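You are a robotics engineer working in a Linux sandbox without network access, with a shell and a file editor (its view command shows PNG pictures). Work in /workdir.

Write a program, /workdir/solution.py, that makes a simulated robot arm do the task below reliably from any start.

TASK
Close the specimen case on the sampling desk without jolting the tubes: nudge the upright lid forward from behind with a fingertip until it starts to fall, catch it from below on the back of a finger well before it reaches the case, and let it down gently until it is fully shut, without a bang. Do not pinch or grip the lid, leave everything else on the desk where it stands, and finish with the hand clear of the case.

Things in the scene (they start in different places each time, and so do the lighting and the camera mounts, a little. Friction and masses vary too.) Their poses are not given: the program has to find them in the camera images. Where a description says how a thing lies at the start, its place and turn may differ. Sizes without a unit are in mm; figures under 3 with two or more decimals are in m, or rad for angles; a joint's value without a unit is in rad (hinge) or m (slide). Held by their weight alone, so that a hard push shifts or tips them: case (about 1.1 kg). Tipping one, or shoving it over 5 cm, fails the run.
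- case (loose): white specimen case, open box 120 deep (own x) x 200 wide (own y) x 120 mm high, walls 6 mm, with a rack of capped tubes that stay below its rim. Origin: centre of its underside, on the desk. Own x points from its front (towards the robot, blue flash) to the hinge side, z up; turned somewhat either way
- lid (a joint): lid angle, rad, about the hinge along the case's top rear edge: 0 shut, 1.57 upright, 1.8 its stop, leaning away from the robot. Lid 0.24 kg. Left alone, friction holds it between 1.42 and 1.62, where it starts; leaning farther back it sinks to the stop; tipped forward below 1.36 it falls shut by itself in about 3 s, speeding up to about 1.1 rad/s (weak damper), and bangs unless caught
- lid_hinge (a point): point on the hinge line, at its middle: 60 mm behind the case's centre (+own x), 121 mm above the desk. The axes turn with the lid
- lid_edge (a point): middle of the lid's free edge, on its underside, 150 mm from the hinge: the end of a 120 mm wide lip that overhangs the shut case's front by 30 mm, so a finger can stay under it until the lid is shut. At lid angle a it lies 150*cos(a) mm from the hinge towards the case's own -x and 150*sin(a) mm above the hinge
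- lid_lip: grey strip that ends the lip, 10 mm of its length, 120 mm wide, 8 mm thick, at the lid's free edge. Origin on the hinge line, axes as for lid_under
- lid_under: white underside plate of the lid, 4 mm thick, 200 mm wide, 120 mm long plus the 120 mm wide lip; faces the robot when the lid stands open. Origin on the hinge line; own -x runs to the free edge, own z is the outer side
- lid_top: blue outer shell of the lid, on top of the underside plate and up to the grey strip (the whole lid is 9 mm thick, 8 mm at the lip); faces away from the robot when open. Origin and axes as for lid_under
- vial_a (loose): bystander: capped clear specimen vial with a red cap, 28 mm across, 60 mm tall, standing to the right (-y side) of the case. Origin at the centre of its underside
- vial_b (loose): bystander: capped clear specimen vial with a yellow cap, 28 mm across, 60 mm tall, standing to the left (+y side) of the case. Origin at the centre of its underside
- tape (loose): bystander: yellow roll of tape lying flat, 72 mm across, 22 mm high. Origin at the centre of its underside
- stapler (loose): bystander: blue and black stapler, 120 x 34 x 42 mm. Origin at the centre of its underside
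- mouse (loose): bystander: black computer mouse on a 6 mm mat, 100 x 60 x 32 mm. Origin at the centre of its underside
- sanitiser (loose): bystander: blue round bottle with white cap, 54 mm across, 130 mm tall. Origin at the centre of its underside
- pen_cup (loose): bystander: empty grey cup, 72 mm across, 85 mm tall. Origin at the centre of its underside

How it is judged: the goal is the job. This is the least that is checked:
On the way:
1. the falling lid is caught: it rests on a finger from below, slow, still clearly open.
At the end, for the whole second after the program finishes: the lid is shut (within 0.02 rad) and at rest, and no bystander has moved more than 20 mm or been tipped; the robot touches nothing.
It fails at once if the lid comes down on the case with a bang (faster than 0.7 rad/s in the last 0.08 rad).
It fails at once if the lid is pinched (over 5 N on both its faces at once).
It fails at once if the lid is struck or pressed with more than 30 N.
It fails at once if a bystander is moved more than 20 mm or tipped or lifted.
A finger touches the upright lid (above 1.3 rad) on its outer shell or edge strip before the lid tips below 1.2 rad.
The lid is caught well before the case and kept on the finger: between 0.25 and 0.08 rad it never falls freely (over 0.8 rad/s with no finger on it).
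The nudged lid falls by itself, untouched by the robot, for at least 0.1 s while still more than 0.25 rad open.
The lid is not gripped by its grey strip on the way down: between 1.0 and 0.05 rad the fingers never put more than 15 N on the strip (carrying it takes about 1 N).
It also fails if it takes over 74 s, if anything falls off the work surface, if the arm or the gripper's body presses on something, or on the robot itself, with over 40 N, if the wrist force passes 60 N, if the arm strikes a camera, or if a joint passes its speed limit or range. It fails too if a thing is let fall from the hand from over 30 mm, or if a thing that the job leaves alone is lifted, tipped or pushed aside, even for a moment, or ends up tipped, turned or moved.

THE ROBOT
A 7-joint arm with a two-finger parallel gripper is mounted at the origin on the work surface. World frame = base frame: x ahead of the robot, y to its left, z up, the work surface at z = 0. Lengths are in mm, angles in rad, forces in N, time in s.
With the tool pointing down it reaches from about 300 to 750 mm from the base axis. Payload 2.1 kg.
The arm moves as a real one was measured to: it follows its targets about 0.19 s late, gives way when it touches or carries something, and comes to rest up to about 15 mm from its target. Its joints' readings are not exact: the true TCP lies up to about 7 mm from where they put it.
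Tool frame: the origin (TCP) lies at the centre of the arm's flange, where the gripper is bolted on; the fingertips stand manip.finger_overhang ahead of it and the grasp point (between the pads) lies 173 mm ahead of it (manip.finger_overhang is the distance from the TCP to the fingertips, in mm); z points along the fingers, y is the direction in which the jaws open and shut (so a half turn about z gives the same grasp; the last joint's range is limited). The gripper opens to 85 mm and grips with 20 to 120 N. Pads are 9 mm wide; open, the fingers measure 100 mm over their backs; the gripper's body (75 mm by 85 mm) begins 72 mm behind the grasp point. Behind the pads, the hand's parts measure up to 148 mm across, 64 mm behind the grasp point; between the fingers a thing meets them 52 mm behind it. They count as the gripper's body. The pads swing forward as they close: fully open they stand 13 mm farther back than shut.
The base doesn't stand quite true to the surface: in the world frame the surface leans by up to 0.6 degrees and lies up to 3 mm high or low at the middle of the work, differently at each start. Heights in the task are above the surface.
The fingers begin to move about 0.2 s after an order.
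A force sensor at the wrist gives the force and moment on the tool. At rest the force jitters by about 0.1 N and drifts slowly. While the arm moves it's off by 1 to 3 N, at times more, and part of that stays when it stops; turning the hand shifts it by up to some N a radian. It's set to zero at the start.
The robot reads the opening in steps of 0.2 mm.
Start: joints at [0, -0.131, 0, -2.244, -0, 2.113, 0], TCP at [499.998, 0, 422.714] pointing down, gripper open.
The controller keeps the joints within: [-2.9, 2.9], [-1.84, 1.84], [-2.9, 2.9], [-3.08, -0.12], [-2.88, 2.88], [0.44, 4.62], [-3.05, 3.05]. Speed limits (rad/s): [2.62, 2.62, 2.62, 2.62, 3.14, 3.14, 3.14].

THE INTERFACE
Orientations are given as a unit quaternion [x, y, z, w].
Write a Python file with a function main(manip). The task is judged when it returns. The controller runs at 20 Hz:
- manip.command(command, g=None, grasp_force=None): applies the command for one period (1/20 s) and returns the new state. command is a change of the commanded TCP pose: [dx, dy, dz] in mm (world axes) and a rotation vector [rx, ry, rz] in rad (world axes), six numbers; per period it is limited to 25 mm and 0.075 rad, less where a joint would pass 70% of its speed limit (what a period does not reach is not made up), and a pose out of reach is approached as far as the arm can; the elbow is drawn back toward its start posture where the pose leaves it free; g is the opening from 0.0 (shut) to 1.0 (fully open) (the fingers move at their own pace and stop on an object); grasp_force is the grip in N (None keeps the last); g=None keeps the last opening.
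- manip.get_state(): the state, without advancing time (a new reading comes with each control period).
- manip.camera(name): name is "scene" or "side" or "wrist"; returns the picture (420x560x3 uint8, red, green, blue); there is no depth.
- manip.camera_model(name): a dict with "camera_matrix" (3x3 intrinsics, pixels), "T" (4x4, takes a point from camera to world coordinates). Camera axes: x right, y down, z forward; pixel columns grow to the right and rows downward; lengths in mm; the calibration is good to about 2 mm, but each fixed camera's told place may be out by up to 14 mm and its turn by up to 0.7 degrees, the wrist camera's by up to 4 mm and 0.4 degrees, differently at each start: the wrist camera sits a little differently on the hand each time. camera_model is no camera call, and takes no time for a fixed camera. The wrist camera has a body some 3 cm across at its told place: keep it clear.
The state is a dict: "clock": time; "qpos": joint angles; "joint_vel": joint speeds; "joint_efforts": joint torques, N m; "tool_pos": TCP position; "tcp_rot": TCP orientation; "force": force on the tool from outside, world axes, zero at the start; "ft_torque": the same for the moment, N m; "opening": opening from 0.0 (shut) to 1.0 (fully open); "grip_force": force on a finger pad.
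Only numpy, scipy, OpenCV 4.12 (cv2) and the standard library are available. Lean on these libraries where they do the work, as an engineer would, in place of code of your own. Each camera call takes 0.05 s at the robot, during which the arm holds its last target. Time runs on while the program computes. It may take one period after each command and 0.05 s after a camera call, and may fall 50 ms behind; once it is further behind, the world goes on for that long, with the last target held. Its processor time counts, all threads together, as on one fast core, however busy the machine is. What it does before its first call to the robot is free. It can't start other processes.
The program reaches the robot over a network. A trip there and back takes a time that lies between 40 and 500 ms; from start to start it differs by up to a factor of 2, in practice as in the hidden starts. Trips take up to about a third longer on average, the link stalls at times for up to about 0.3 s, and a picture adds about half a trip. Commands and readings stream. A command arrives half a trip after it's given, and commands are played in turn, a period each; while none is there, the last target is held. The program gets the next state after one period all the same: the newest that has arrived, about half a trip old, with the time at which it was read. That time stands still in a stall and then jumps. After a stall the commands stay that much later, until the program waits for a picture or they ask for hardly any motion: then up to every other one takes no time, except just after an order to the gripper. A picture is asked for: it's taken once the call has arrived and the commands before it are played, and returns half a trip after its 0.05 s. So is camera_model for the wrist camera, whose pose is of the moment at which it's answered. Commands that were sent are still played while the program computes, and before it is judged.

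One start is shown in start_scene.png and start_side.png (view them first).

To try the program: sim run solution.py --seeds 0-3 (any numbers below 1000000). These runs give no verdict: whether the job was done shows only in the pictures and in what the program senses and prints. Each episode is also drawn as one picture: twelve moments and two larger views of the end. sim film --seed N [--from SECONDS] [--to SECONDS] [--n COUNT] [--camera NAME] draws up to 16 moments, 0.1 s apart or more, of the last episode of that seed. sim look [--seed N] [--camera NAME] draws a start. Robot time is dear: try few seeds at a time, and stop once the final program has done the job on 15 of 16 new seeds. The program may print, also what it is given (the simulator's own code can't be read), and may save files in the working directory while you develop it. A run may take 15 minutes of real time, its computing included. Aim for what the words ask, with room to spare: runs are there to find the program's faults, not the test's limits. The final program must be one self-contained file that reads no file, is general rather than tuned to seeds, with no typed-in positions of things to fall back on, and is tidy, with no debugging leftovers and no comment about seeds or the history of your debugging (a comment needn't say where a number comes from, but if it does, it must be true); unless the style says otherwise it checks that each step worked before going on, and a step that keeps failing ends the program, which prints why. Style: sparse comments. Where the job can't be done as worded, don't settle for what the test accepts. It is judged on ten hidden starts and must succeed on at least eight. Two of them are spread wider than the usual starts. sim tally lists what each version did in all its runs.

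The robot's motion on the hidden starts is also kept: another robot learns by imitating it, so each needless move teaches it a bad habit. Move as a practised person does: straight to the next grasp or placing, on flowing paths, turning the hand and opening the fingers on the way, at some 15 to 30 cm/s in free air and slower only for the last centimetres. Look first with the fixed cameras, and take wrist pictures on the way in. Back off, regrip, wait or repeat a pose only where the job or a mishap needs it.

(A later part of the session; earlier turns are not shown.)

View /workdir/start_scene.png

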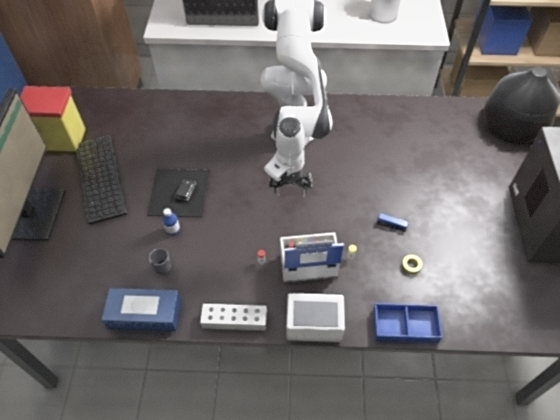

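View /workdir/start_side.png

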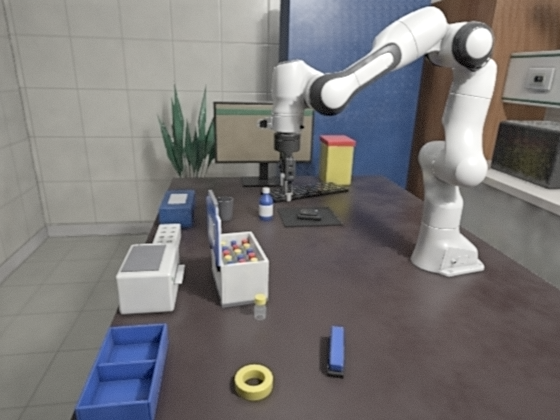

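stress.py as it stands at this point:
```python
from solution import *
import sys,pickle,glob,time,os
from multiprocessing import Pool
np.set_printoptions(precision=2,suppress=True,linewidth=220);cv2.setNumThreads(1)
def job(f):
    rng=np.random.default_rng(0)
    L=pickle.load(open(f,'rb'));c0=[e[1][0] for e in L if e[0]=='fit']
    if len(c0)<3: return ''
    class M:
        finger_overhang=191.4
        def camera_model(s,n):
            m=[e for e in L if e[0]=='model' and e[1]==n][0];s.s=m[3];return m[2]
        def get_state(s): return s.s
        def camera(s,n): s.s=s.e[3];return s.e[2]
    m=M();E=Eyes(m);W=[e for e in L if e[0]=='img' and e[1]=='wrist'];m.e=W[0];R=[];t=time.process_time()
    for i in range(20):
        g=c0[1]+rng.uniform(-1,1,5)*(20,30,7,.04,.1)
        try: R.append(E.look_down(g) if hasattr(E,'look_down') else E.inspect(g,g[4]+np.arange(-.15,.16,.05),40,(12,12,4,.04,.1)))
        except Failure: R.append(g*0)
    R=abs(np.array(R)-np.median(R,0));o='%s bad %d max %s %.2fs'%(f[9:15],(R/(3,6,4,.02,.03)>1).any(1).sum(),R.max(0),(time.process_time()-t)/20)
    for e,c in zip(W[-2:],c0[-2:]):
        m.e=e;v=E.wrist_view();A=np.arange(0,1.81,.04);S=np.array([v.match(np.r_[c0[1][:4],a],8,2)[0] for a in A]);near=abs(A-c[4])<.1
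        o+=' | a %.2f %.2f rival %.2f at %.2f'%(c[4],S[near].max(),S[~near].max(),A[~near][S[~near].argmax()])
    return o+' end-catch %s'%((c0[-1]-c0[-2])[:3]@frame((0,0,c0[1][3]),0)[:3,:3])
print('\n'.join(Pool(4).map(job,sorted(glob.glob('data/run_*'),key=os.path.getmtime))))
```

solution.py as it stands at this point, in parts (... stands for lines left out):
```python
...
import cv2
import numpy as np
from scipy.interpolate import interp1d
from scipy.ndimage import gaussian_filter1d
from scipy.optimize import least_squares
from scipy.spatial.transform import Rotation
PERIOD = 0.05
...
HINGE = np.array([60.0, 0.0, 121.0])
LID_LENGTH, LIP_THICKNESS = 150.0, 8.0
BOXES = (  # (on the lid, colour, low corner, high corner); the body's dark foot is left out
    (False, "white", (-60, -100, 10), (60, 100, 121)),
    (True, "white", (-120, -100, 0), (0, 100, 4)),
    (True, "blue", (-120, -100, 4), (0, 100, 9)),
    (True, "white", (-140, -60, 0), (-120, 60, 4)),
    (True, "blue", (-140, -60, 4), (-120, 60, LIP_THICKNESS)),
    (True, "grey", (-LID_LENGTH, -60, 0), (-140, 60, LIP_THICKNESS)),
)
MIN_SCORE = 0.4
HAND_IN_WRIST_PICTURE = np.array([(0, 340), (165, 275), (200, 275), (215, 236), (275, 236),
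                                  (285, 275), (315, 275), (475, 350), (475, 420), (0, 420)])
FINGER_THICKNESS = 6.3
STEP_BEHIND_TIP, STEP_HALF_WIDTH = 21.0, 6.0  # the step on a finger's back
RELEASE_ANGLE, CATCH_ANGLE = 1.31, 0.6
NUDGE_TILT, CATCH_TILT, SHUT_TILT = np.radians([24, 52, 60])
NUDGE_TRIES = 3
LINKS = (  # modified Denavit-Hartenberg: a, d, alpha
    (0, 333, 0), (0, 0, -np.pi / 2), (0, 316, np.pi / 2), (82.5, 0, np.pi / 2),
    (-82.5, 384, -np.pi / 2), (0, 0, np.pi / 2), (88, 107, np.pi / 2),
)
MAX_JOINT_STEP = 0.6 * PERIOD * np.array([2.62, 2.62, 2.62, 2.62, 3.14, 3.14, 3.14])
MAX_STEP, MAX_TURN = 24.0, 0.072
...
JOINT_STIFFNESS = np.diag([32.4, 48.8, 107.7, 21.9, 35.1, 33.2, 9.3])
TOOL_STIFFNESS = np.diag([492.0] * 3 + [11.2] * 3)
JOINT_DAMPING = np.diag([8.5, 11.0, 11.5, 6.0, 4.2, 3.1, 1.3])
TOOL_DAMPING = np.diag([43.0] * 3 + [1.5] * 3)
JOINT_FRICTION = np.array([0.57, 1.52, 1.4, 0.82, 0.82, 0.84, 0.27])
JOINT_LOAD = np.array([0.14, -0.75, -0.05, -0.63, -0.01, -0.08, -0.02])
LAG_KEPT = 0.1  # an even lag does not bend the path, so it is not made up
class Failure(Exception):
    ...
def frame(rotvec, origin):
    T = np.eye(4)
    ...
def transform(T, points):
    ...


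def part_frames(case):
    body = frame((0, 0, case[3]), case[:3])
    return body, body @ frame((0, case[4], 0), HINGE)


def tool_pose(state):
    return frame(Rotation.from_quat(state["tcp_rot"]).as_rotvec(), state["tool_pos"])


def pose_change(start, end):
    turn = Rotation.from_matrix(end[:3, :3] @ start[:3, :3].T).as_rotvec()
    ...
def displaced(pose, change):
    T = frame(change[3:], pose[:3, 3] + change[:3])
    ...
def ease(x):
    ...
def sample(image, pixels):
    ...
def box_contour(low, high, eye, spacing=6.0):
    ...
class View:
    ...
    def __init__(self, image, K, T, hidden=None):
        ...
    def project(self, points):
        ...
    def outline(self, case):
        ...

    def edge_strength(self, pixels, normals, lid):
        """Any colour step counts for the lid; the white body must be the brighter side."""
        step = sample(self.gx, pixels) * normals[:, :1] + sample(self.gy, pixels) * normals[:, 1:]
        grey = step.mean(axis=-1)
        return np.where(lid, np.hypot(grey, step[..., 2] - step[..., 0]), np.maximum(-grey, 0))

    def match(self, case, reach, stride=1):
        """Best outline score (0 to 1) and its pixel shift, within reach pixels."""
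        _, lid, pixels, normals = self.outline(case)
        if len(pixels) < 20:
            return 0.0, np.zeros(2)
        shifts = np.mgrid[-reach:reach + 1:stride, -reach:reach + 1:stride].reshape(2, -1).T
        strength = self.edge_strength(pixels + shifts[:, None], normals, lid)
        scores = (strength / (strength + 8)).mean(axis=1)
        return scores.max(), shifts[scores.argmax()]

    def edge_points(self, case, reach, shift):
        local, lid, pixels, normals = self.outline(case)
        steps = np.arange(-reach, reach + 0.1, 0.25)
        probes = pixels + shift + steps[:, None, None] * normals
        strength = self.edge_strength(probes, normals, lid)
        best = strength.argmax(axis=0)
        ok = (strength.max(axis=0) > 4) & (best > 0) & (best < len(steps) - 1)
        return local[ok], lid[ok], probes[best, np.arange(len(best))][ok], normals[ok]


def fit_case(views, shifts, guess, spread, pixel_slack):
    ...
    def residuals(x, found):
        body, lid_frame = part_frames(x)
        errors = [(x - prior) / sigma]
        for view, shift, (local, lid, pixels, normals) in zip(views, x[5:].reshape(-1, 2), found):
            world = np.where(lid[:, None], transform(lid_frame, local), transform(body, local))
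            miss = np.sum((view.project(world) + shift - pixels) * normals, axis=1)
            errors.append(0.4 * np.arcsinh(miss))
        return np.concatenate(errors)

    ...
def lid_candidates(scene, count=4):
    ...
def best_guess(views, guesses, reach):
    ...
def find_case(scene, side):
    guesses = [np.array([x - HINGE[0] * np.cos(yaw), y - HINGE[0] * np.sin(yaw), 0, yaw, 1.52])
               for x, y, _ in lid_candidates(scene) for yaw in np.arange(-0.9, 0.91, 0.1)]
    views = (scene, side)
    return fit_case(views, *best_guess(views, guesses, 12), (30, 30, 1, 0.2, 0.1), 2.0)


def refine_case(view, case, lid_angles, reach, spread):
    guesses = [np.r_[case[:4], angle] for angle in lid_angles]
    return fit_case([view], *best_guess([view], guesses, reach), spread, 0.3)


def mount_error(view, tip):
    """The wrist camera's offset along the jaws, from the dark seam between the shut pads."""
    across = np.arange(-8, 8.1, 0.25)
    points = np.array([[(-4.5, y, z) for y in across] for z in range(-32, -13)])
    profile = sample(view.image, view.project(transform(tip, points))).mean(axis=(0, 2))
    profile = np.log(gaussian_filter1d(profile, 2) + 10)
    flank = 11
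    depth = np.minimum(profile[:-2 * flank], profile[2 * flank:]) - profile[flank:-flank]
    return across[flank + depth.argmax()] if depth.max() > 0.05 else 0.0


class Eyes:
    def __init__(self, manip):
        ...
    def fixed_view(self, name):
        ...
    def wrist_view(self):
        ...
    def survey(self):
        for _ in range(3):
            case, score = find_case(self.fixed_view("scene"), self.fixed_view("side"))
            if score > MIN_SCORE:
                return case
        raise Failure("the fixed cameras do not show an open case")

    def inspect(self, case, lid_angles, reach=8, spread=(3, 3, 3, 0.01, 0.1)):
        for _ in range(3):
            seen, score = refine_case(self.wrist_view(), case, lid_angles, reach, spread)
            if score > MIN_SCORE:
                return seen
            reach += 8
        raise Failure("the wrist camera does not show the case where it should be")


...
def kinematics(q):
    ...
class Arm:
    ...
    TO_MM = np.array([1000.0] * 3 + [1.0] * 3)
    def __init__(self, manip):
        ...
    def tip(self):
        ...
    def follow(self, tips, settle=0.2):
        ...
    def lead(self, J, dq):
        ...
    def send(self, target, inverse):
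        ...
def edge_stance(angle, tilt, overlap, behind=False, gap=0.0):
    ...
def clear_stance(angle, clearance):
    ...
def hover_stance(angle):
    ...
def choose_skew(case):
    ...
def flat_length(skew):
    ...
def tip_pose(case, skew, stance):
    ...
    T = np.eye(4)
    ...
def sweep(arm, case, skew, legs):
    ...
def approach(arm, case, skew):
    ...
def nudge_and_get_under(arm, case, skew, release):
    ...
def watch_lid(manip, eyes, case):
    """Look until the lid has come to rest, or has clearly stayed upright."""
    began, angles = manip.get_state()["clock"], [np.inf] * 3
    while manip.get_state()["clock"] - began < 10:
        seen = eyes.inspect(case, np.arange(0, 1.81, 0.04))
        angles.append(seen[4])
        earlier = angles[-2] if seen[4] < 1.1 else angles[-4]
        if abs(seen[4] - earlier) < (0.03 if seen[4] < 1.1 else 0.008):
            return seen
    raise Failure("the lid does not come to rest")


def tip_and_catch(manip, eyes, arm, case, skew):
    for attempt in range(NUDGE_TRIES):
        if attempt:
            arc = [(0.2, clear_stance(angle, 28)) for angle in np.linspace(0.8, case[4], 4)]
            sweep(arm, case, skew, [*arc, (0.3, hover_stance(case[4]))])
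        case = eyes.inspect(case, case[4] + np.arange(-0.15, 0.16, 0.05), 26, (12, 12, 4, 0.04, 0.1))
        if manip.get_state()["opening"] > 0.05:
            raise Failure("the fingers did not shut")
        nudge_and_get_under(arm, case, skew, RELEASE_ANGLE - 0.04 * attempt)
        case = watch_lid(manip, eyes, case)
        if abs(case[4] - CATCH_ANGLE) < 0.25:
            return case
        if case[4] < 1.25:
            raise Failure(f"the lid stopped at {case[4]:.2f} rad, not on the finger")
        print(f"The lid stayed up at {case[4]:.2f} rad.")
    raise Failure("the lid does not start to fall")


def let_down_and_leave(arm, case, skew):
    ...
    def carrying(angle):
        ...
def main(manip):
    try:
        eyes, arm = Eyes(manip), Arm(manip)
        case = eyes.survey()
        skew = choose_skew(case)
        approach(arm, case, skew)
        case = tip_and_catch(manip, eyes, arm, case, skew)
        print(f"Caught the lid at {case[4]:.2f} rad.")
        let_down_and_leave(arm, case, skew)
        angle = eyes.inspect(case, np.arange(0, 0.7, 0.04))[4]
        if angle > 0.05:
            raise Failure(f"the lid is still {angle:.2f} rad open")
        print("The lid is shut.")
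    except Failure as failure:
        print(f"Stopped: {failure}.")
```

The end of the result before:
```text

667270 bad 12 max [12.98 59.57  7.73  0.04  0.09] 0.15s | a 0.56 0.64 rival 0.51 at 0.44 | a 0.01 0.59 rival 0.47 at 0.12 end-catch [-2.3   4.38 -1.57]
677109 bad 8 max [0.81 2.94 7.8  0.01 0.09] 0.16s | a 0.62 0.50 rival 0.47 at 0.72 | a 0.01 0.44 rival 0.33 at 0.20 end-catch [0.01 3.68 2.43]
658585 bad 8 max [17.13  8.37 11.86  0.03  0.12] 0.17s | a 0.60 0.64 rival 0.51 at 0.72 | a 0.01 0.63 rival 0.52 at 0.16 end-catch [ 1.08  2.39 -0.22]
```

```bash
cd /workdir; python3 - <<'E'
s=open('solution.py').read()
def rep(a,b):
    global s
    assert a in s,a
    s=s.replace(a,b)
rep('''    def edge_points(''','''    def place(self, case, reach, stride):
        """Best outline score and its estimate, with the case slid up to reach mm on the desk."""
        local, lid, _, normals = self.outline(case)
        if len(local) < 20:
            return 0.0, case
        slides = np.mgrid[-reach:reach + 1:stride, -reach:reach + 1:stride, 0:1].reshape(3, -1).T
        scores = self.scores(self.project(to_world(case, local, lid) + slides[:, None]), normals, lid)
        return scores.max(), case + np.r_[slides[scores.argmax()], 0, 0]

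    def edge_points(''')
rep('''        strength = self.edge_strength(pixels + shifts[:, None], normals, lid)
        scores = (strength / (strength + 8)).mean(axis=1)
''','''        scores = self.scores(pixels + shifts[:, None], normals, lid)
''')
rep('''    def match(''','''    def scores(self, pixels, normals, lid):
        strength = self.edge_strength(pixels, normals, lid)
        return (strength / (strength + 8)).mean(axis=1)

    def match(''')
rep('''def tool_pose(''','''def to_world(case, points, on_lid):
    body, lid = part_frames(case)
    return np.where(on_lid[:, None], transform(lid, points), transform(body, points))


def tool_pose(''')
rep('''        body, lid_frame = part_frames(x)
''','')
rep('''            world = np.where(lid[:, None], transform(lid_frame, local), transform(body, local))
            miss = np.sum((view.project(world) + shift - pixels) * normals, axis=1)
            errors.append(0.4 * np.arcsinh(miss))''','''            miss = view.project(to_world(x, local, lid)) + shift - pixels
            errors.append(0.4 * np.arcsinh(np.sum(miss * normals, axis=1)))''')
a=s.index('def refine_case');b=s.index('def mount_error')
s=s[:a]+'''def refine_case(view, case):
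    """Coarse to fine, from a view of the upright lid from above."""
    def best(guesses, reach, stride):
        return max((view.place(g, reach, stride) for g in guesses), key=lambda found: found[0])[1]

    case = best([case + (0, 0, 0, yaw, angle) for yaw in (-0.03, 0, 0.03)
                 for angle in np.arange(-0.12, 0.13, 0.04)], 36, 3)
    case = best([case + (0, 0, z, 0, angle) for z in (-8, -4, 0, 4, 8)
                 for angle in np.arange(-0.06, 0.07, 0.02)], 9, 1.5)
    return fit_case([view], (0, 0), case, (8, 8, 4, 0.04, 0.1), 0.3)


def measure_lid(view, case):
    guesses = [np.r_[case[:4], angle] for angle in np.arange(0, 1.81, 0.04)]
    return fit_case([view], *best_guess([view], guesses, 12), (3, 6, 3, 0.01, 0.1), 0.3)


'''+s[b:]
a=s.index('    def inspect');b=s.index('        raise Failure("the wrist')
s=s[:a]+'''    def inspect(self, fit, case):
        for _ in range(3):
            seen, score = fit(self.wrist_view(), case)
            if score > MIN_SCORE:
                return seen
'''+s[b:]
rep('eyes.inspect(case, np.arange(0, 1.81, 0.04))','eyes.inspect(measure_lid, case)')
rep('eyes.inspect(case, np.arange(0, 0.7, 0.04))','eyes.inspect(measure_lid, case)')
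rep('eyes.inspect(case, case[4] + np.arange(-0.15, 0.16, 0.05), 26, (12, 12, 4, 0.04, 0.1))','eyes.inspect(refine_case, case)')
open('solution.py','w').write(s)
t=open('stress.py').read()
t=t.replace("E.look_down(g) if hasattr(E,'look_down') else E.inspect(g,g[4]+np.arange(-.15,.16,.05),40,(12,12,4,.04,.1))","E.inspect(refine_case,g)").replace("a],8,2)","a],12,2)")
open('stress.py','w').write(t)
E
OMP_NUM_THREADS=1 python3 stress.py
```

```text

667270 bad 13 max [ 3.16  3.44 14.58  0.    0.04] 0.33s | a 0.56 0.64 rival 0.51 at 0.44 | a 0.01 0.59 rival 0.47 at 0.12 end-catch [-2.3   4.38 -1.57]
677109 bad 2 max [0.7  2.49 6.69 0.   0.03] 0.35s | a 0.62 0.50 rival 0.47 at 0.72 | a 0.01 0.45 rival 0.33 at 0.20 end-catch [0.01 3.68 2.43]
658585 bad 3 max [ 2.9   4.77 12.56  0.    0.04] 0.36s | a 0.60 0.64 rival 0.51 at 0.72 | a 0.01 0.63 rival 0.53 at 0.16 end-catch [ 1.08  2.39 -0.22]
```

```bash
cd /workdir; cat > zt.py <<'E'
from solution import *
import pickle,glob
np.set_printoptions(precision=2,suppress=True,linewidth=220);o=[]
for f in sorted(glob.glob('data/run_*')+glob.glob('data/probe*'))[:6]:
    L=pickle.load(open(f,'rb'));c0=[e[1][0] for e in L if e[0]=='fit']
    class M:
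        finger_overhang=191.4
        def camera_model(s,n):
            m=[e for e in L if e[0]=='model' and e[1]==n][0];s.s=m[3];return m[2]
        def get_state(s): return s.s
        def camera(s,n): s.s=s.e[3];return s.e[2]
    m=M();E=Eyes(m);W=[e for e in L if e[0]=='img' and e[1]=='wrist'];m.e=W[len(c0)<3];v=E.wrist_view();print(f)
    for z in(-10,-5,0,5,10):
        c=c0[0].copy();c[2]=z
        for A,r,st in((np.arange(-.12,.13,.04),36,3),(np.arange(-.06,.07,.015),6,1)):
            c=max((v.place(c+(0,0,0,y,a),r,st) for a in A for y in(-.02,0,.02)),key=lambda f:f[0])[1]
        c1,s1=fit_case([v],(0,0),c,(8,8,4,.04,.1),.3)
        for i in range(3): c,s=fit_case([v],(0,0),c,(20,20,20,.04,.1),.3)
        print('  ',z,c1,round(s1,2),c,round(s,2))
    im=cv2.resize(m.e[2],None,fx=3,fy=3,interpolation=cv2.INTER_CUBIC);p=v.outline(c)[2]
    for q in p: cv2.circle(im,tuple(((q+.5)*3-.5).round().astype(int).tolist()),2,(255,0,0),-1)
    o.append(cv2.getRectSubPix(im,(640,640),tuple((p.min(0)+p.max(0))*1.5)))
cv2.imwrite('a.png',np.vstack([np.hstack(o[:3]),np.hstack(o[-3:])])[...,::-1])
E
OMP_NUM_THREADS=1 python3 zt.py
```

View /workdir/a.png

```text
data/probe_658057.pkl
   -10 [625.56   0.09  -7.74  -0.11   1.5 ] 0.72 [627.61   5.83   6.7   -0.12   1.45] 0.77
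   -5 [626.4    2.4   -2.09  -0.11   1.48] 0.75 [627.61   5.83   6.69  -0.12   1.46] 0.77
   0 [626.98   4.04   1.99  -0.11   1.47] 0.77 [627.64   5.9    6.85  -0.12   1.45] 0.77
   5 [627.49   5.35   5.52  -0.12   1.46] 0.77 [627.62   5.86   6.79  -0.12   1.45] 0.77
   10 [627.92   6.62   8.8   -0.12   1.45] 0.77 [627.62   5.85   6.77  -0.12   1.45] 0.77
data/run_655798.pkl
   -10 [ 617.62 -117.81   -7.8    -0.4     1.63] 0.78 [ 621.38 -113.78    5.85   -0.41    1.58] 0.81
   -5 [ 619.21 -116.1    -2.29   -0.4     1.61] 0.8 [ 621.41 -113.75    5.97   -0.41    1.58] 0.81
   0 [ 620.37 -114.94    1.71   -0.4     1.6 ] 0.81 [ 621.42 -113.75    6.05   -0.41    1.58] 0.81
   5 [ 621.23 -113.9     5.2    -0.41    1.58] 0.81 [ 621.4  -113.74    6.     -0.41    1.58] 0.81
   10 [ 622.07 -112.92    8.96   -0.41    1.57] 0.8 [ 621.42 -113.76    5.99   -0.41    1.58] 0.81
data/run_658585.pkl
   -10 [629.8  -87.05  -7.28  -0.29   1.59] 0.78 [632.38 -82.73   4.26  -0.29   1.55] 0.8
   -5 [630.9  -85.24  -2.71  -0.29   1.57] 0.8 [632.4  -82.75   4.26  -0.29   1.55] 0.8
   0 [631.69 -83.77   1.1   -0.29   1.56] 0.8 [632.4  -82.74   4.3   -0.29   1.55] 0.8
   5 [632.54 -82.54   4.91  -0.29   1.54] 0.8 [632.39 -82.71   4.29  -0.29   1.55] 0.8
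   10 [633.3  -81.4    8.22  -0.3    1.53] 0.8 [632.39 -82.75   4.3   -0.29   1.55] 0.8
data/run_667270.pkl
   -10 [ 612.02 -123.19   -9.36    0.19    1.49] 0.66 [ 619.23 -130.75   23.48    0.19    1.4 ] 0.75
   -5 [ 613.27 -124.51   -3.86    0.19    1.48] 0.67 [ 619.21 -130.71   23.43    0.19    1.4 ] 0.75
   0 [ 614.12 -125.35   -0.01    0.19    1.47] 0.67 [ 619.28 -130.77   23.63    0.19    1.4 ] 0.75
   5 [ 615.09 -126.58    5.07    0.18    1.4 ] 0.66 [ 615.15 -126.67    5.3     0.18    1.4 ] 0.66
   10 [ 616.47 -127.88   10.8     0.19    1.43] 0.69 [ 619.23 -130.74   23.48    0.19    1.4 ] 0.75
data/run_677109.pkl
   -10 [620.17  95.37  -9.76  -0.04   1.57] 0.65 [622.12 101.56   6.    -0.04   1.5 ] 0.71
   -5 [621.26  98.5   -2.11  -0.03   1.53] 0.69 [622.1  101.51   5.94  -0.04   1.5 ] 0.71
   0 [621.72 100.13   2.21  -0.03   1.51] 0.71 [622.1  101.55   6.02  -0.04   1.5 ] 0.71
   5 [622.06 101.32   5.39  -0.04   1.5 ] 0.71 [622.1  101.51   5.88  -0.04   1.5 ] 0.71
   10 [622.45 102.62   8.67  -0.04   1.49] 0.71 [622.1  101.5    5.91  -0.04   1.5 ] 0.71
```

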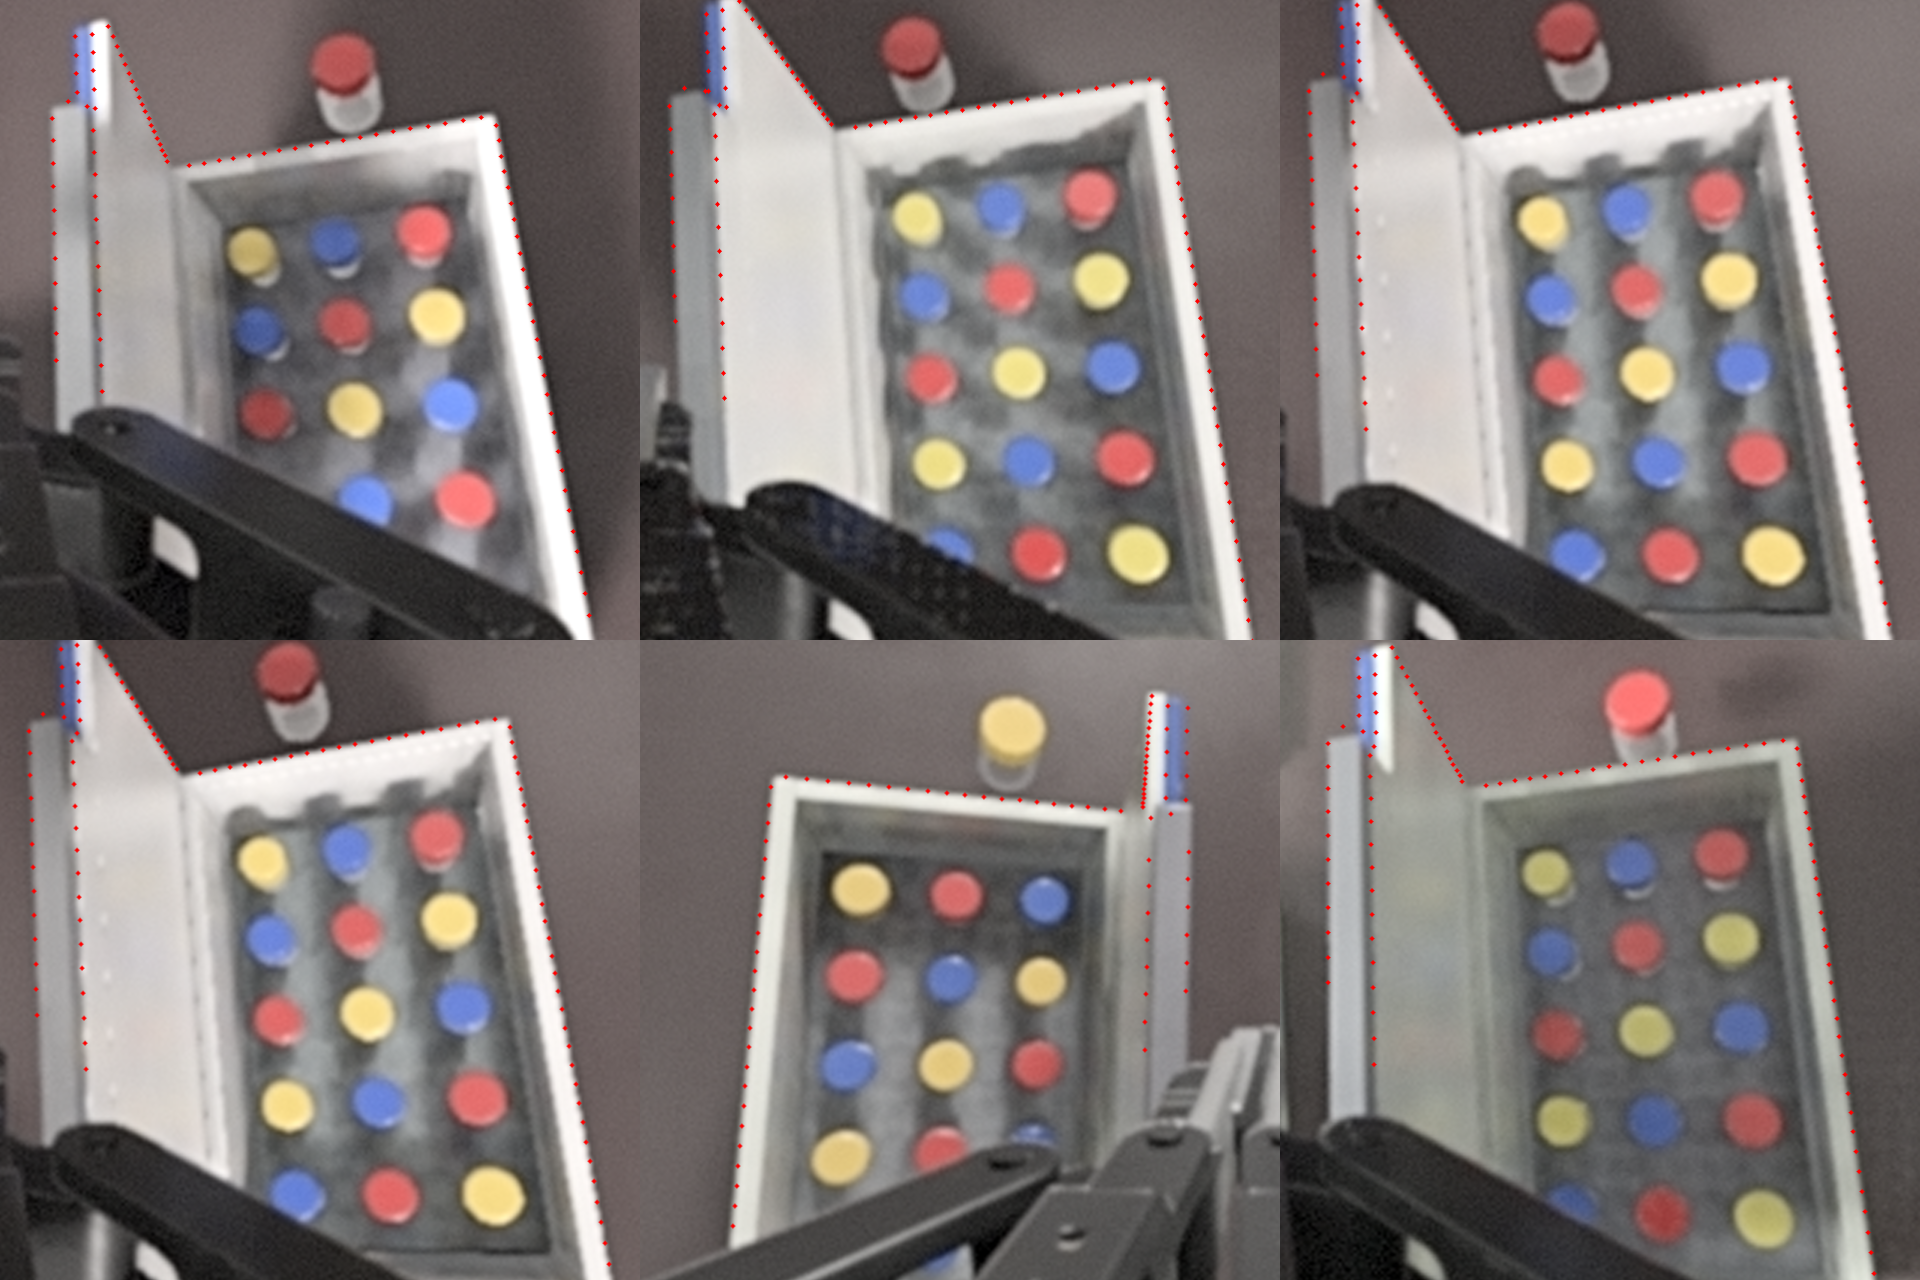

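```bash
cd /workdir; cat > zt2.py <<'E'
from solution import *
import pickle,glob
np.set_printoptions(precision=2,suppress=True,linewidth=220);o=[]
for f in ['data/run_667270.pkl','data/run_658585.pkl','data/run_677109.pkl']:
    L=pickle.load(open(f,'rb'));c0=[e[1][0] for e in L if e[0]=='fit']
    class M:
        finger_overhang=191.4
        def camera_model(s,n):
            m=[e for e in L if e[0]=='model' and e[1]==n][0];s.s=m[3];return m[2]
        def get_state(s): return s.s
        def camera(s,n): s.s=s.e[3];return s.e[2]
    m=M();E=Eyes(m);W=[e for e in L if e[0]=='img' and e[1]=='wrist'];print(f)
    for i in (0,-2,-1):
        m.e=W[i];v=E.wrist_view();c=c0[1:][i];print('  vel',m.s['joint_vel'],'cam',transform(np.linalg.inv(part_frames(c)[0]),v.T[:3,3]))
        im=cv2.resize(m.e[2],None,fx=3,fy=3,interpolation=cv2.INTER_CUBIC);p=v.outline(c)[2]
        for q in p: cv2.circle(im,tuple(((q+.5)*3-.5).round().astype(int).tolist()),2,(255,0,0),-1)
        o.append(cv2.getRectSubPix(im,(640,640),tuple((p.min(0)+p.max(0))*1.5)));c1=c
        for k in range(3): c,s=fit_case([v],(0,0),c,(20,20,20,.04,.1),.3)
        print('  ',c1,c,s)
cv2.imwrite('a.png',np.vstack([np.hstack(o[:3]),np.hstack(o[3:6])])[...,::-1])
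for f in sorted(glob.glob('data/cap_*')):
    d=pickle.load(open(f,'rb'));h=np.zeros((420,560),bool);h[295:]=1
    V=[View(d[n],d[n+'_m']['camera_matrix'],d[n+'_m']['T'],h if n=='wrist' else None) for n in('scene','side','wrist')];c1,_=find_case(*V[:2]);v=V[2]
    c=max((v.place(c1+(0,0,0,y,0),30,1.5) for y in(-.02,0,.02)),key=lambda f:f[0])[1]
    for k in range(3): c,s=fit_case([v],(0,0),c,(20,20,20,.04,.1),.3)
    print(f,c1,c,round(s,2))
E
OMP_NUM_THREADS=1 python3 zt2.py
```

View /workdir/a.png

```text
data/run_667270.pkl
  vel [-0.05 -0.    0.07  0.01  0.    0.01  0.02] cam [  0.97   2.6  479.86]
   [ 614.14 -125.33    0.08    0.19    1.46] [ 619.23 -130.72   23.42    0.19    1.4 ] 0.7514759133046556
  vel [-0.  0. -0.  0. -0.  0. -0.] cam [-193.76   -3.54  312.43]
   [ 612.88 -121.88   -1.15    0.2     0.56] [ 613.08 -121.42   -0.89    0.22    0.56] 0.677378201944958
  vel [-0.   -0.   -0.   -0.   -0.01 -0.    0.  ] cam [-303.21   -5.84  220.42]
   [ 609.79 -118.01   -2.71    0.19    0.01] [ 617.37 -111.45   -8.93    0.22    0.02] 0.628490657470608
data/run_658585.pkl
  vel [ 0.06 -0.   -0.05  0.01  0.    0.   -0.01] cam [-16.19  45.72 465.35]
   [631.93 -83.38   1.95  -0.29   1.55] [632.45 -82.66   4.49  -0.29   1.55] 0.7996750300794986
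  vel [-0. -0.  0. -0.  0.  0.  0.] cam [-211.68   18.74  288.28]
   [633.32 -75.83   1.06  -0.29   0.6 ] [632.57 -74.41   2.21  -0.28   0.59] 0.6963459733542547
  vel [ 0.   -0.01 -0.   -0.01  0.   -0.01 -0.  ] cam [-321.33   20.32  191.82]
   [635.04 -73.85   0.84  -0.29   0.01] [634.93 -73.55   0.79  -0.28   0.01] 0.6636135104501277
data/run_677109.pkl
  vel [ 0.05 -0.   -0.06  0.    0.    0.   -0.01] cam [-22.67  39.75 463.97]
   [621.7  100.3    2.35  -0.03   1.52] [622.1  101.52   5.96  -0.04   1.5 ] 0.7077632631687443
  vel [ 0. -0.  0. -0.  0.  0. -0.] cam [-213.5    18.44  287.3 ]
   [620.76 107.68   0.03  -0.03   0.62] [619.42 109.6    2.85  -0.03   0.61] 0.5406000148483255
  vel [ 0. -0. -0.  0.  0. -0.  0.] cam [-321.8    19.09  186.18]
   [620.89 111.36   2.46  -0.03   0.01] [617.87 113.4    4.16  -0.03  -0.  ] 0.5045876883815152
data/cap_643672.pkl [591.35 135.02   0.47   0.2    1.47] [594.1  119.53   6.62   0.22   1.47] 0.65
data/cap_651910.pkl [616.88 -61.47   0.21  -0.26   1.54] [625.16 -68.04   4.9   -0.23   1.54] 0.75
data/cap_655798.pkl [613.72 -99.29  -0.05  -0.43   1.59] [ 625.48 -108.62   10.07   -0.41    1.59] 0.79
data/cap_657993.pkl [618.7   76.72   0.19  -0.1    1.6 ] [619.03  68.84   7.95  -0.06   1.6 ] 0.8
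data/cap_658057.pkl [629.37   9.24   0.26  -0.13   1.43] [632.81   6.07 -22.42  -0.11   1.43] 0.63
data/cap_658585.pkl [631.78 -59.57   0.05  -0.33   1.54] [633.94 -77.69   4.41  -0.29   1.54] 0.76
data/cap_667270.pkl [ 619.25 -118.97    0.24    0.18    1.39] [ 617.19 -118.74    9.35    0.2     1.39] 0.7
data/cap_677109.pkl [620.23 115.47   0.2   -0.04   1.49] [617.6  101.36   1.72  -0.04   1.49] 0.61
```

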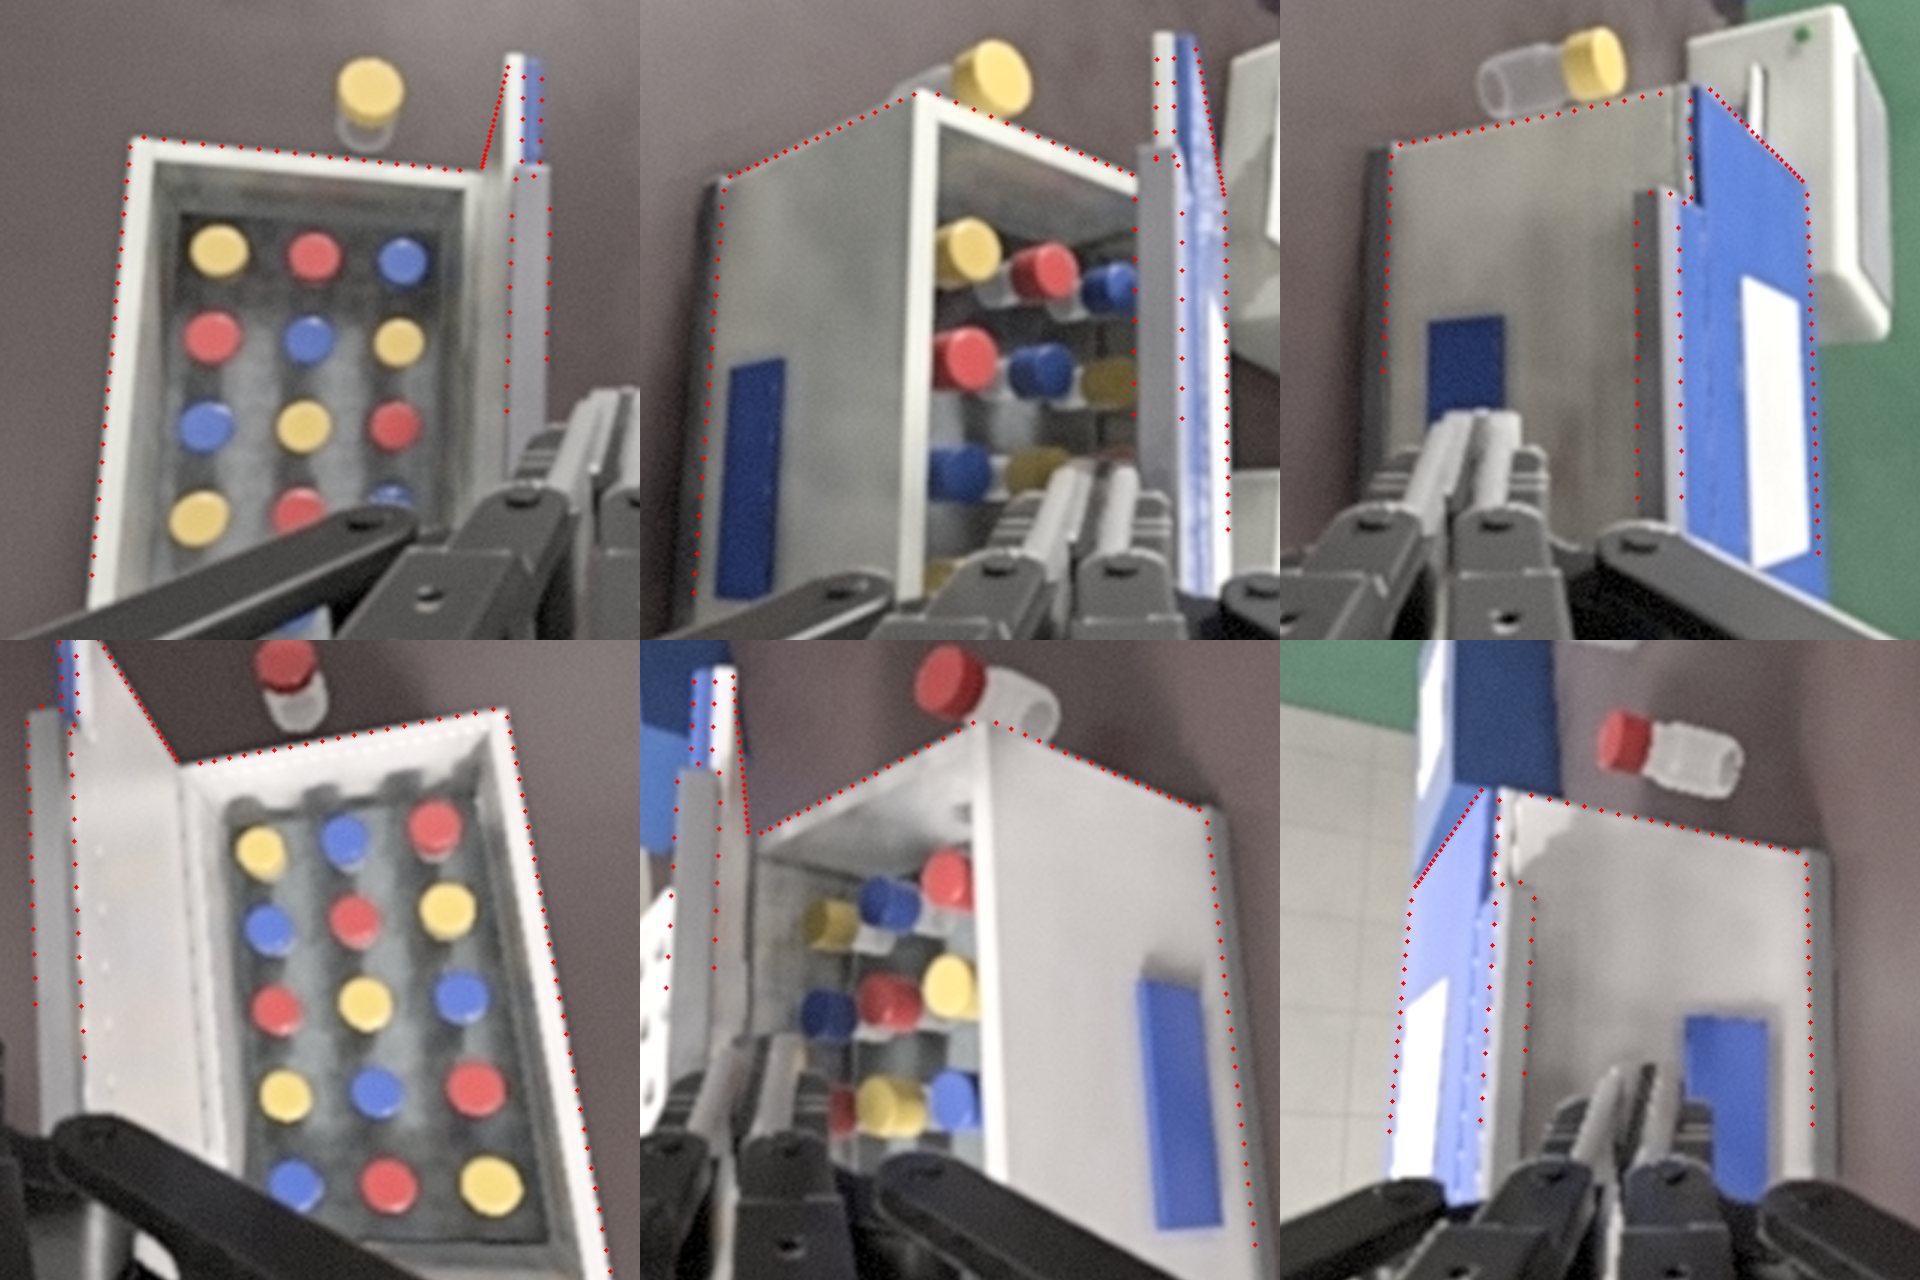

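```bash
cd /workdir; python3 - <<'E'
s=open('solution.py').read()
a=s.index('    case = best([case + (0, 0, 0, yaw');b=s.index('def measure_lid')
s=s[:a]+'''    case = best([case + (0, 0, 0, 0, angle) for angle in np.arange(-0.12, 0.13, 0.03)], 36, 3)
    case = best([case + (0, 0, 0, yaw, angle) for yaw in (-0.03, 0, 0.03)
                 for angle in np.arange(-0.08, 0.09, 0.02)], 9, 1.5)
    return fit_case([view], (0, 0), case, (8, 8, 3, 0.04, 0.1), 0.3)


'''+s[b:]
s=s.replace('"""Coarse to fine, from a view of the upright lid from above."""','"""Coarse to fine, from above; this view says little about height, which the desk sets."""')
open('solution.py','w').write(s)
E
sed -i 's/(20,30,7,.04,.1)/(20,30,5,.04,.1)/; s/(3,6,4,.02,.03)/(3,6,6,.02,.04)/' stress.py
cat solution.py logwrap.py > dev.py; sim run dev.py --seeds 4-9 | grep -v -e drawn -e printed; python3 an.py 6;OMP_NUM_THREADS=1 python3 stress.py
```

View /workdir/an0.png

```text
seed 4: ran (14.32 s, 1.54 s of it while the program computed)
  peaks (forces smoothed over 0.04 s; joint_speed as a share of its limit): {'wrist_N': 3.24, 'joint_speed': 0.39}
    Caught the lid at 0.55 rad.
    The lid is shut.
    data/run_651910.pkl
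seed 5: ran (14.68 s, 1.51 s of it while the program computed)
  peaks (forces smoothed over 0.04 s; joint_speed as a share of its limit): {'wrist_N': 1.89, 'joint_speed': 0.42}
    Caught the lid at 0.55 rad.
    The lid is shut.
    data/run_658057.pkl
seed 6: ran (14.81 s, 1.57 s of it while the program computed)
  peaks (forces smoothed over 0.04 s; joint_speed as a share of its limit): {'wrist_N': 2.24, 'joint_speed': 0.43}
    Caught the lid at 0.63 rad.
    The lid is shut.
    data/run_657993.pkl
seed 7: ran (14.71 s, 1.67 s of it while the program computed)
  peaks (forces smoothed over 0.04 s; joint_speed as a share of its limit): {'wrist_N': 2.77, 'joint_speed': 0.5}
    Caught the lid at 0.56 rad.
    The lid is shut.
    data/run_643672.pkl
seed 8: ran (13.96 s, 1.69 s of it while the program computed)
  peaks (forces smoothed over 0.04 s; joint_speed as a share of its limit): {'wrist_N': 1.94, 'joint_speed': 0.48}
    Caught the lid at 0.56 rad.
    The lid is shut.
    data/run_680285.pkl
seed 9: ran (14.44 s, 1.79 s of it while the program computed)
  peaks (forces smoothed over 0.04 s; joint_speed as a share of its limit): {'wrist_N': 2.45, 'joint_speed': 0.59}
    Caught the lid at 0.56 rad.
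    Stopped: the lid is still 0.05 rad open.
    data/run_650247.pkl
6 run
data/run_658057.pkl case [626.88   3.94   1.53  -0.11   1.47] fix-wrist [ 2.45  5.32 -1.27 -0.02 -0.04] catch-hover [ 0.51  7.71 -0.47] mount [-0.25  0.    0.    0.    0.    0.  ]
   t [ 0.99  4.17  7.38  7.88  8.35  8.88 13.09] a [ 1.43  1.47  1.04  0.8   0.55  0.55 -0.01] score [0.73 0.77 0.67 0.68 0.66 0.66 0.62]
   release 1.287 rmin 141.2 transit 1.13 rmax 172.9 catch r 139.0 | lower r 139.1..143.9 land u 142.8 w 0.16 vmin -23.2 lat 7.2 F 2.5 [41, 53, 74]
data/run_651910.pkl case [623.9  -78.46   1.53  -0.22   1.57] fix-wrist [-7.12 16.82 -1.32 -0.03 -0.03] catch-hover [-0.65  9.68  2.71] mount [ 0.   -0.25  0.    0.25  0.25  0.  ]
   t [ 0.78  3.82  7.21  7.67  8.13  8.6  12.79] a [1.55 1.57 0.99 0.76 0.56 0.55 0.  ] score [0.67 0.78 0.7  0.61 0.67 0.67 0.65]
   release 1.286 rmin 141.1 transit 1.15 rmax 173.0 catch r 139.4 | lower r 137.0..143.7 land u 142.4 w 0.16 vmin -23.3 lat 7.9 F 1.9 [39, 59, 74]
data/run_657993.pkl case [620.42  60.51   2.03  -0.06   1.64] fix-wrist [-2.08 16.69 -1.84 -0.03 -0.04] catch-hover [ 0.5   9.19 -0.19] mount [-1.75 -1.25 -1.25 -1.25 -1.25 -1.5 ]
   t [ 0.82  4.13  7.62  8.11  8.57  9.06 13.28] a [1.61 1.64 0.97 0.67 0.63 0.63 0.01] score [0.69 0.79 0.7  0.67 0.62 0.62 0.72]
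   release 1.284 rmin 139.7 transit 1.08 rmax 173.1 catch r 138.6 | lower r 138.5..142.9 land u 141.5 w 0.15 vmin -23.6 lat 7.8 F 2.8 [42, 61, 74]
data/run_643672.pkl case [596.98 114.12   2.29   0.22   1.52] fix-wrist [-5.52 20.73 -1.82 -0.02 -0.06] catch-hover [1.56 9.28 0.87] mount [0.5  1.25 1.   1.25 1.25 1.  ]
   t [ 0.8   4.42  7.6   8.04  8.54  8.97 13.21] a [ 1.46  1.52  1.    0.77  0.56  0.56 -0.  ] score [0.69 0.74 0.68 0.62 0.62 0.62 0.61]
   release 1.296 rmin 143.1 transit 0.98 rmax 170.4 catch r 140.5 | lower r 141.2..145.0 land u 142.9 w 0.11 vmin -21.8 lat 9.9 F 2.6 [48, 54, 74]
data/run_680285.pkl case [591.12 169.55  -0.08   0.58   1.59] fix-wrist [ 0.46  0.52  0.39  0.01 -0.02] catch-hover [-0.52  5.41 -1.77] mount [ 0.   -0.25 -0.25 -0.25 -0.25 -0.25 -0.25]
   t [ 0.61  3.56  6.78  7.11  7.46  7.83  8.24 12.48] a [ 1.57  1.59  1.03  0.87  0.72  0.56  0.56 -0.04] score [0.65 0.69 0.52 0.5  0.58 0.66 0.66 0.53]
   release 1.283 rmin 138.5 transit 0.87 rmax 170.3 catch r 136.6 | lower r 136.6..142.5 land u 141.6 w 0.16 vmin -25.1 lat 5.5 F 2.7 [35, 57, 74]
data/run_650247.pkl case [546.72 -58.44  -0.12   0.43   1.58] fix-wrist [ 5.34 27.85 -0.16 -0.01 -0.03] catch-hover [-0.59  4.46 -0.25] mount [-2.75 -2.5  -2.5  -2.25 -2.25 -2.25 -2.25 -2.75]
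   t [ 0.71  3.57  6.58  7.    7.42  7.89  8.32  8.72 12.92] a [1.55 1.58 1.13 1.02 0.85 0.63 0.56 0.56 0.05] score [0.7  0.66 0.49 0.48 0.46 0.45 0.56 0.56 0.51]
   release 1.293 rmin 136.7 transit 0.64 rmax 167.6 catch r 132.2 | lower r 131.3..141.5 land u 140.9 w 0.17 vmin -25.2 lat 1.9 F 2.7 [35, 52, 74]

667270 bad 1 max [1.23 1.28 5.73 0.01 0.06] 0.17s | a 0.56 0.64 rival 0.51 at 0.44 | a 0.01 0.59 rival 0.47 at 0.12 end-catch [-2.3   4.38 -1.57]
677109 bad 0 max [0.56 2.05 5.65 0.   0.02] 0.17s | a 0.62 0.50 rival 0.47 at 0.72 | a 0.01 0.45 rival 0.33 at 0.20 end-catch [0.01 3.68 2.43]
658585 bad 0 max [1.2  1.93 5.61 0.   0.02] 0.17s | a 0.60 0.64 rival 0.51 at 0.72 | a 0.01 0.63 rival 0.53 at 0.16 end-catch [ 1.08  2.39 -0.22]
658057 bad 0 max [0.75 2.21 5.77 0.   0.02] 0.16s | a 0.55 0.64 rival 0.52 at 0.68 | a -0.01 0.58 rival 0.42 at 0.16 end-catch [-0.22  2.85  0.51]
651910 bad 0 max [1.16 2.2  5.87 0.   0.02] 0.19s | a 0.55 0.63 rival 0.47 at 0.68 | a 0.00 0.56 rival 0.52 at 0.16 end-catch [0.29 4.32 0.5 ]
657993 bad 1 max [1.29 2.67 6.46 0.   0.03] 0.21s | a 0.63 0.59 rival 0.52 at 0.52 | a 0.01 0.62 rival 0.50 at 0.16 end-catch [-0.48  4.74  3.3 ]
643672 bad 2 max [0.06 3.63 6.87 0.   0.02] 0.18s | a 0.56 0.58 rival 0.51 at 0.24 | a -0.00 0.56 rival 0.43 at 0.16 end-catch [-1.    2.92  1.9 ]
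680285 bad 1 max [19.54 12.73  5.54  0.05  0.15] 0.18s | a 0.56 0.62 rival 0.53 at 0.40 | a -0.04 0.54 rival 0.49 at 0.08 end-catch [0.25 6.97 0.93]
650247 bad 2 max [2.09 0.33 6.77 0.   0.02] 0.17s | a 0.56 0.52 rival 0.42 at 0.00 | a 0.05 0.48 rival 0.37 at 0.20 end-catch [ 1.08  2.37 -1.63]
```

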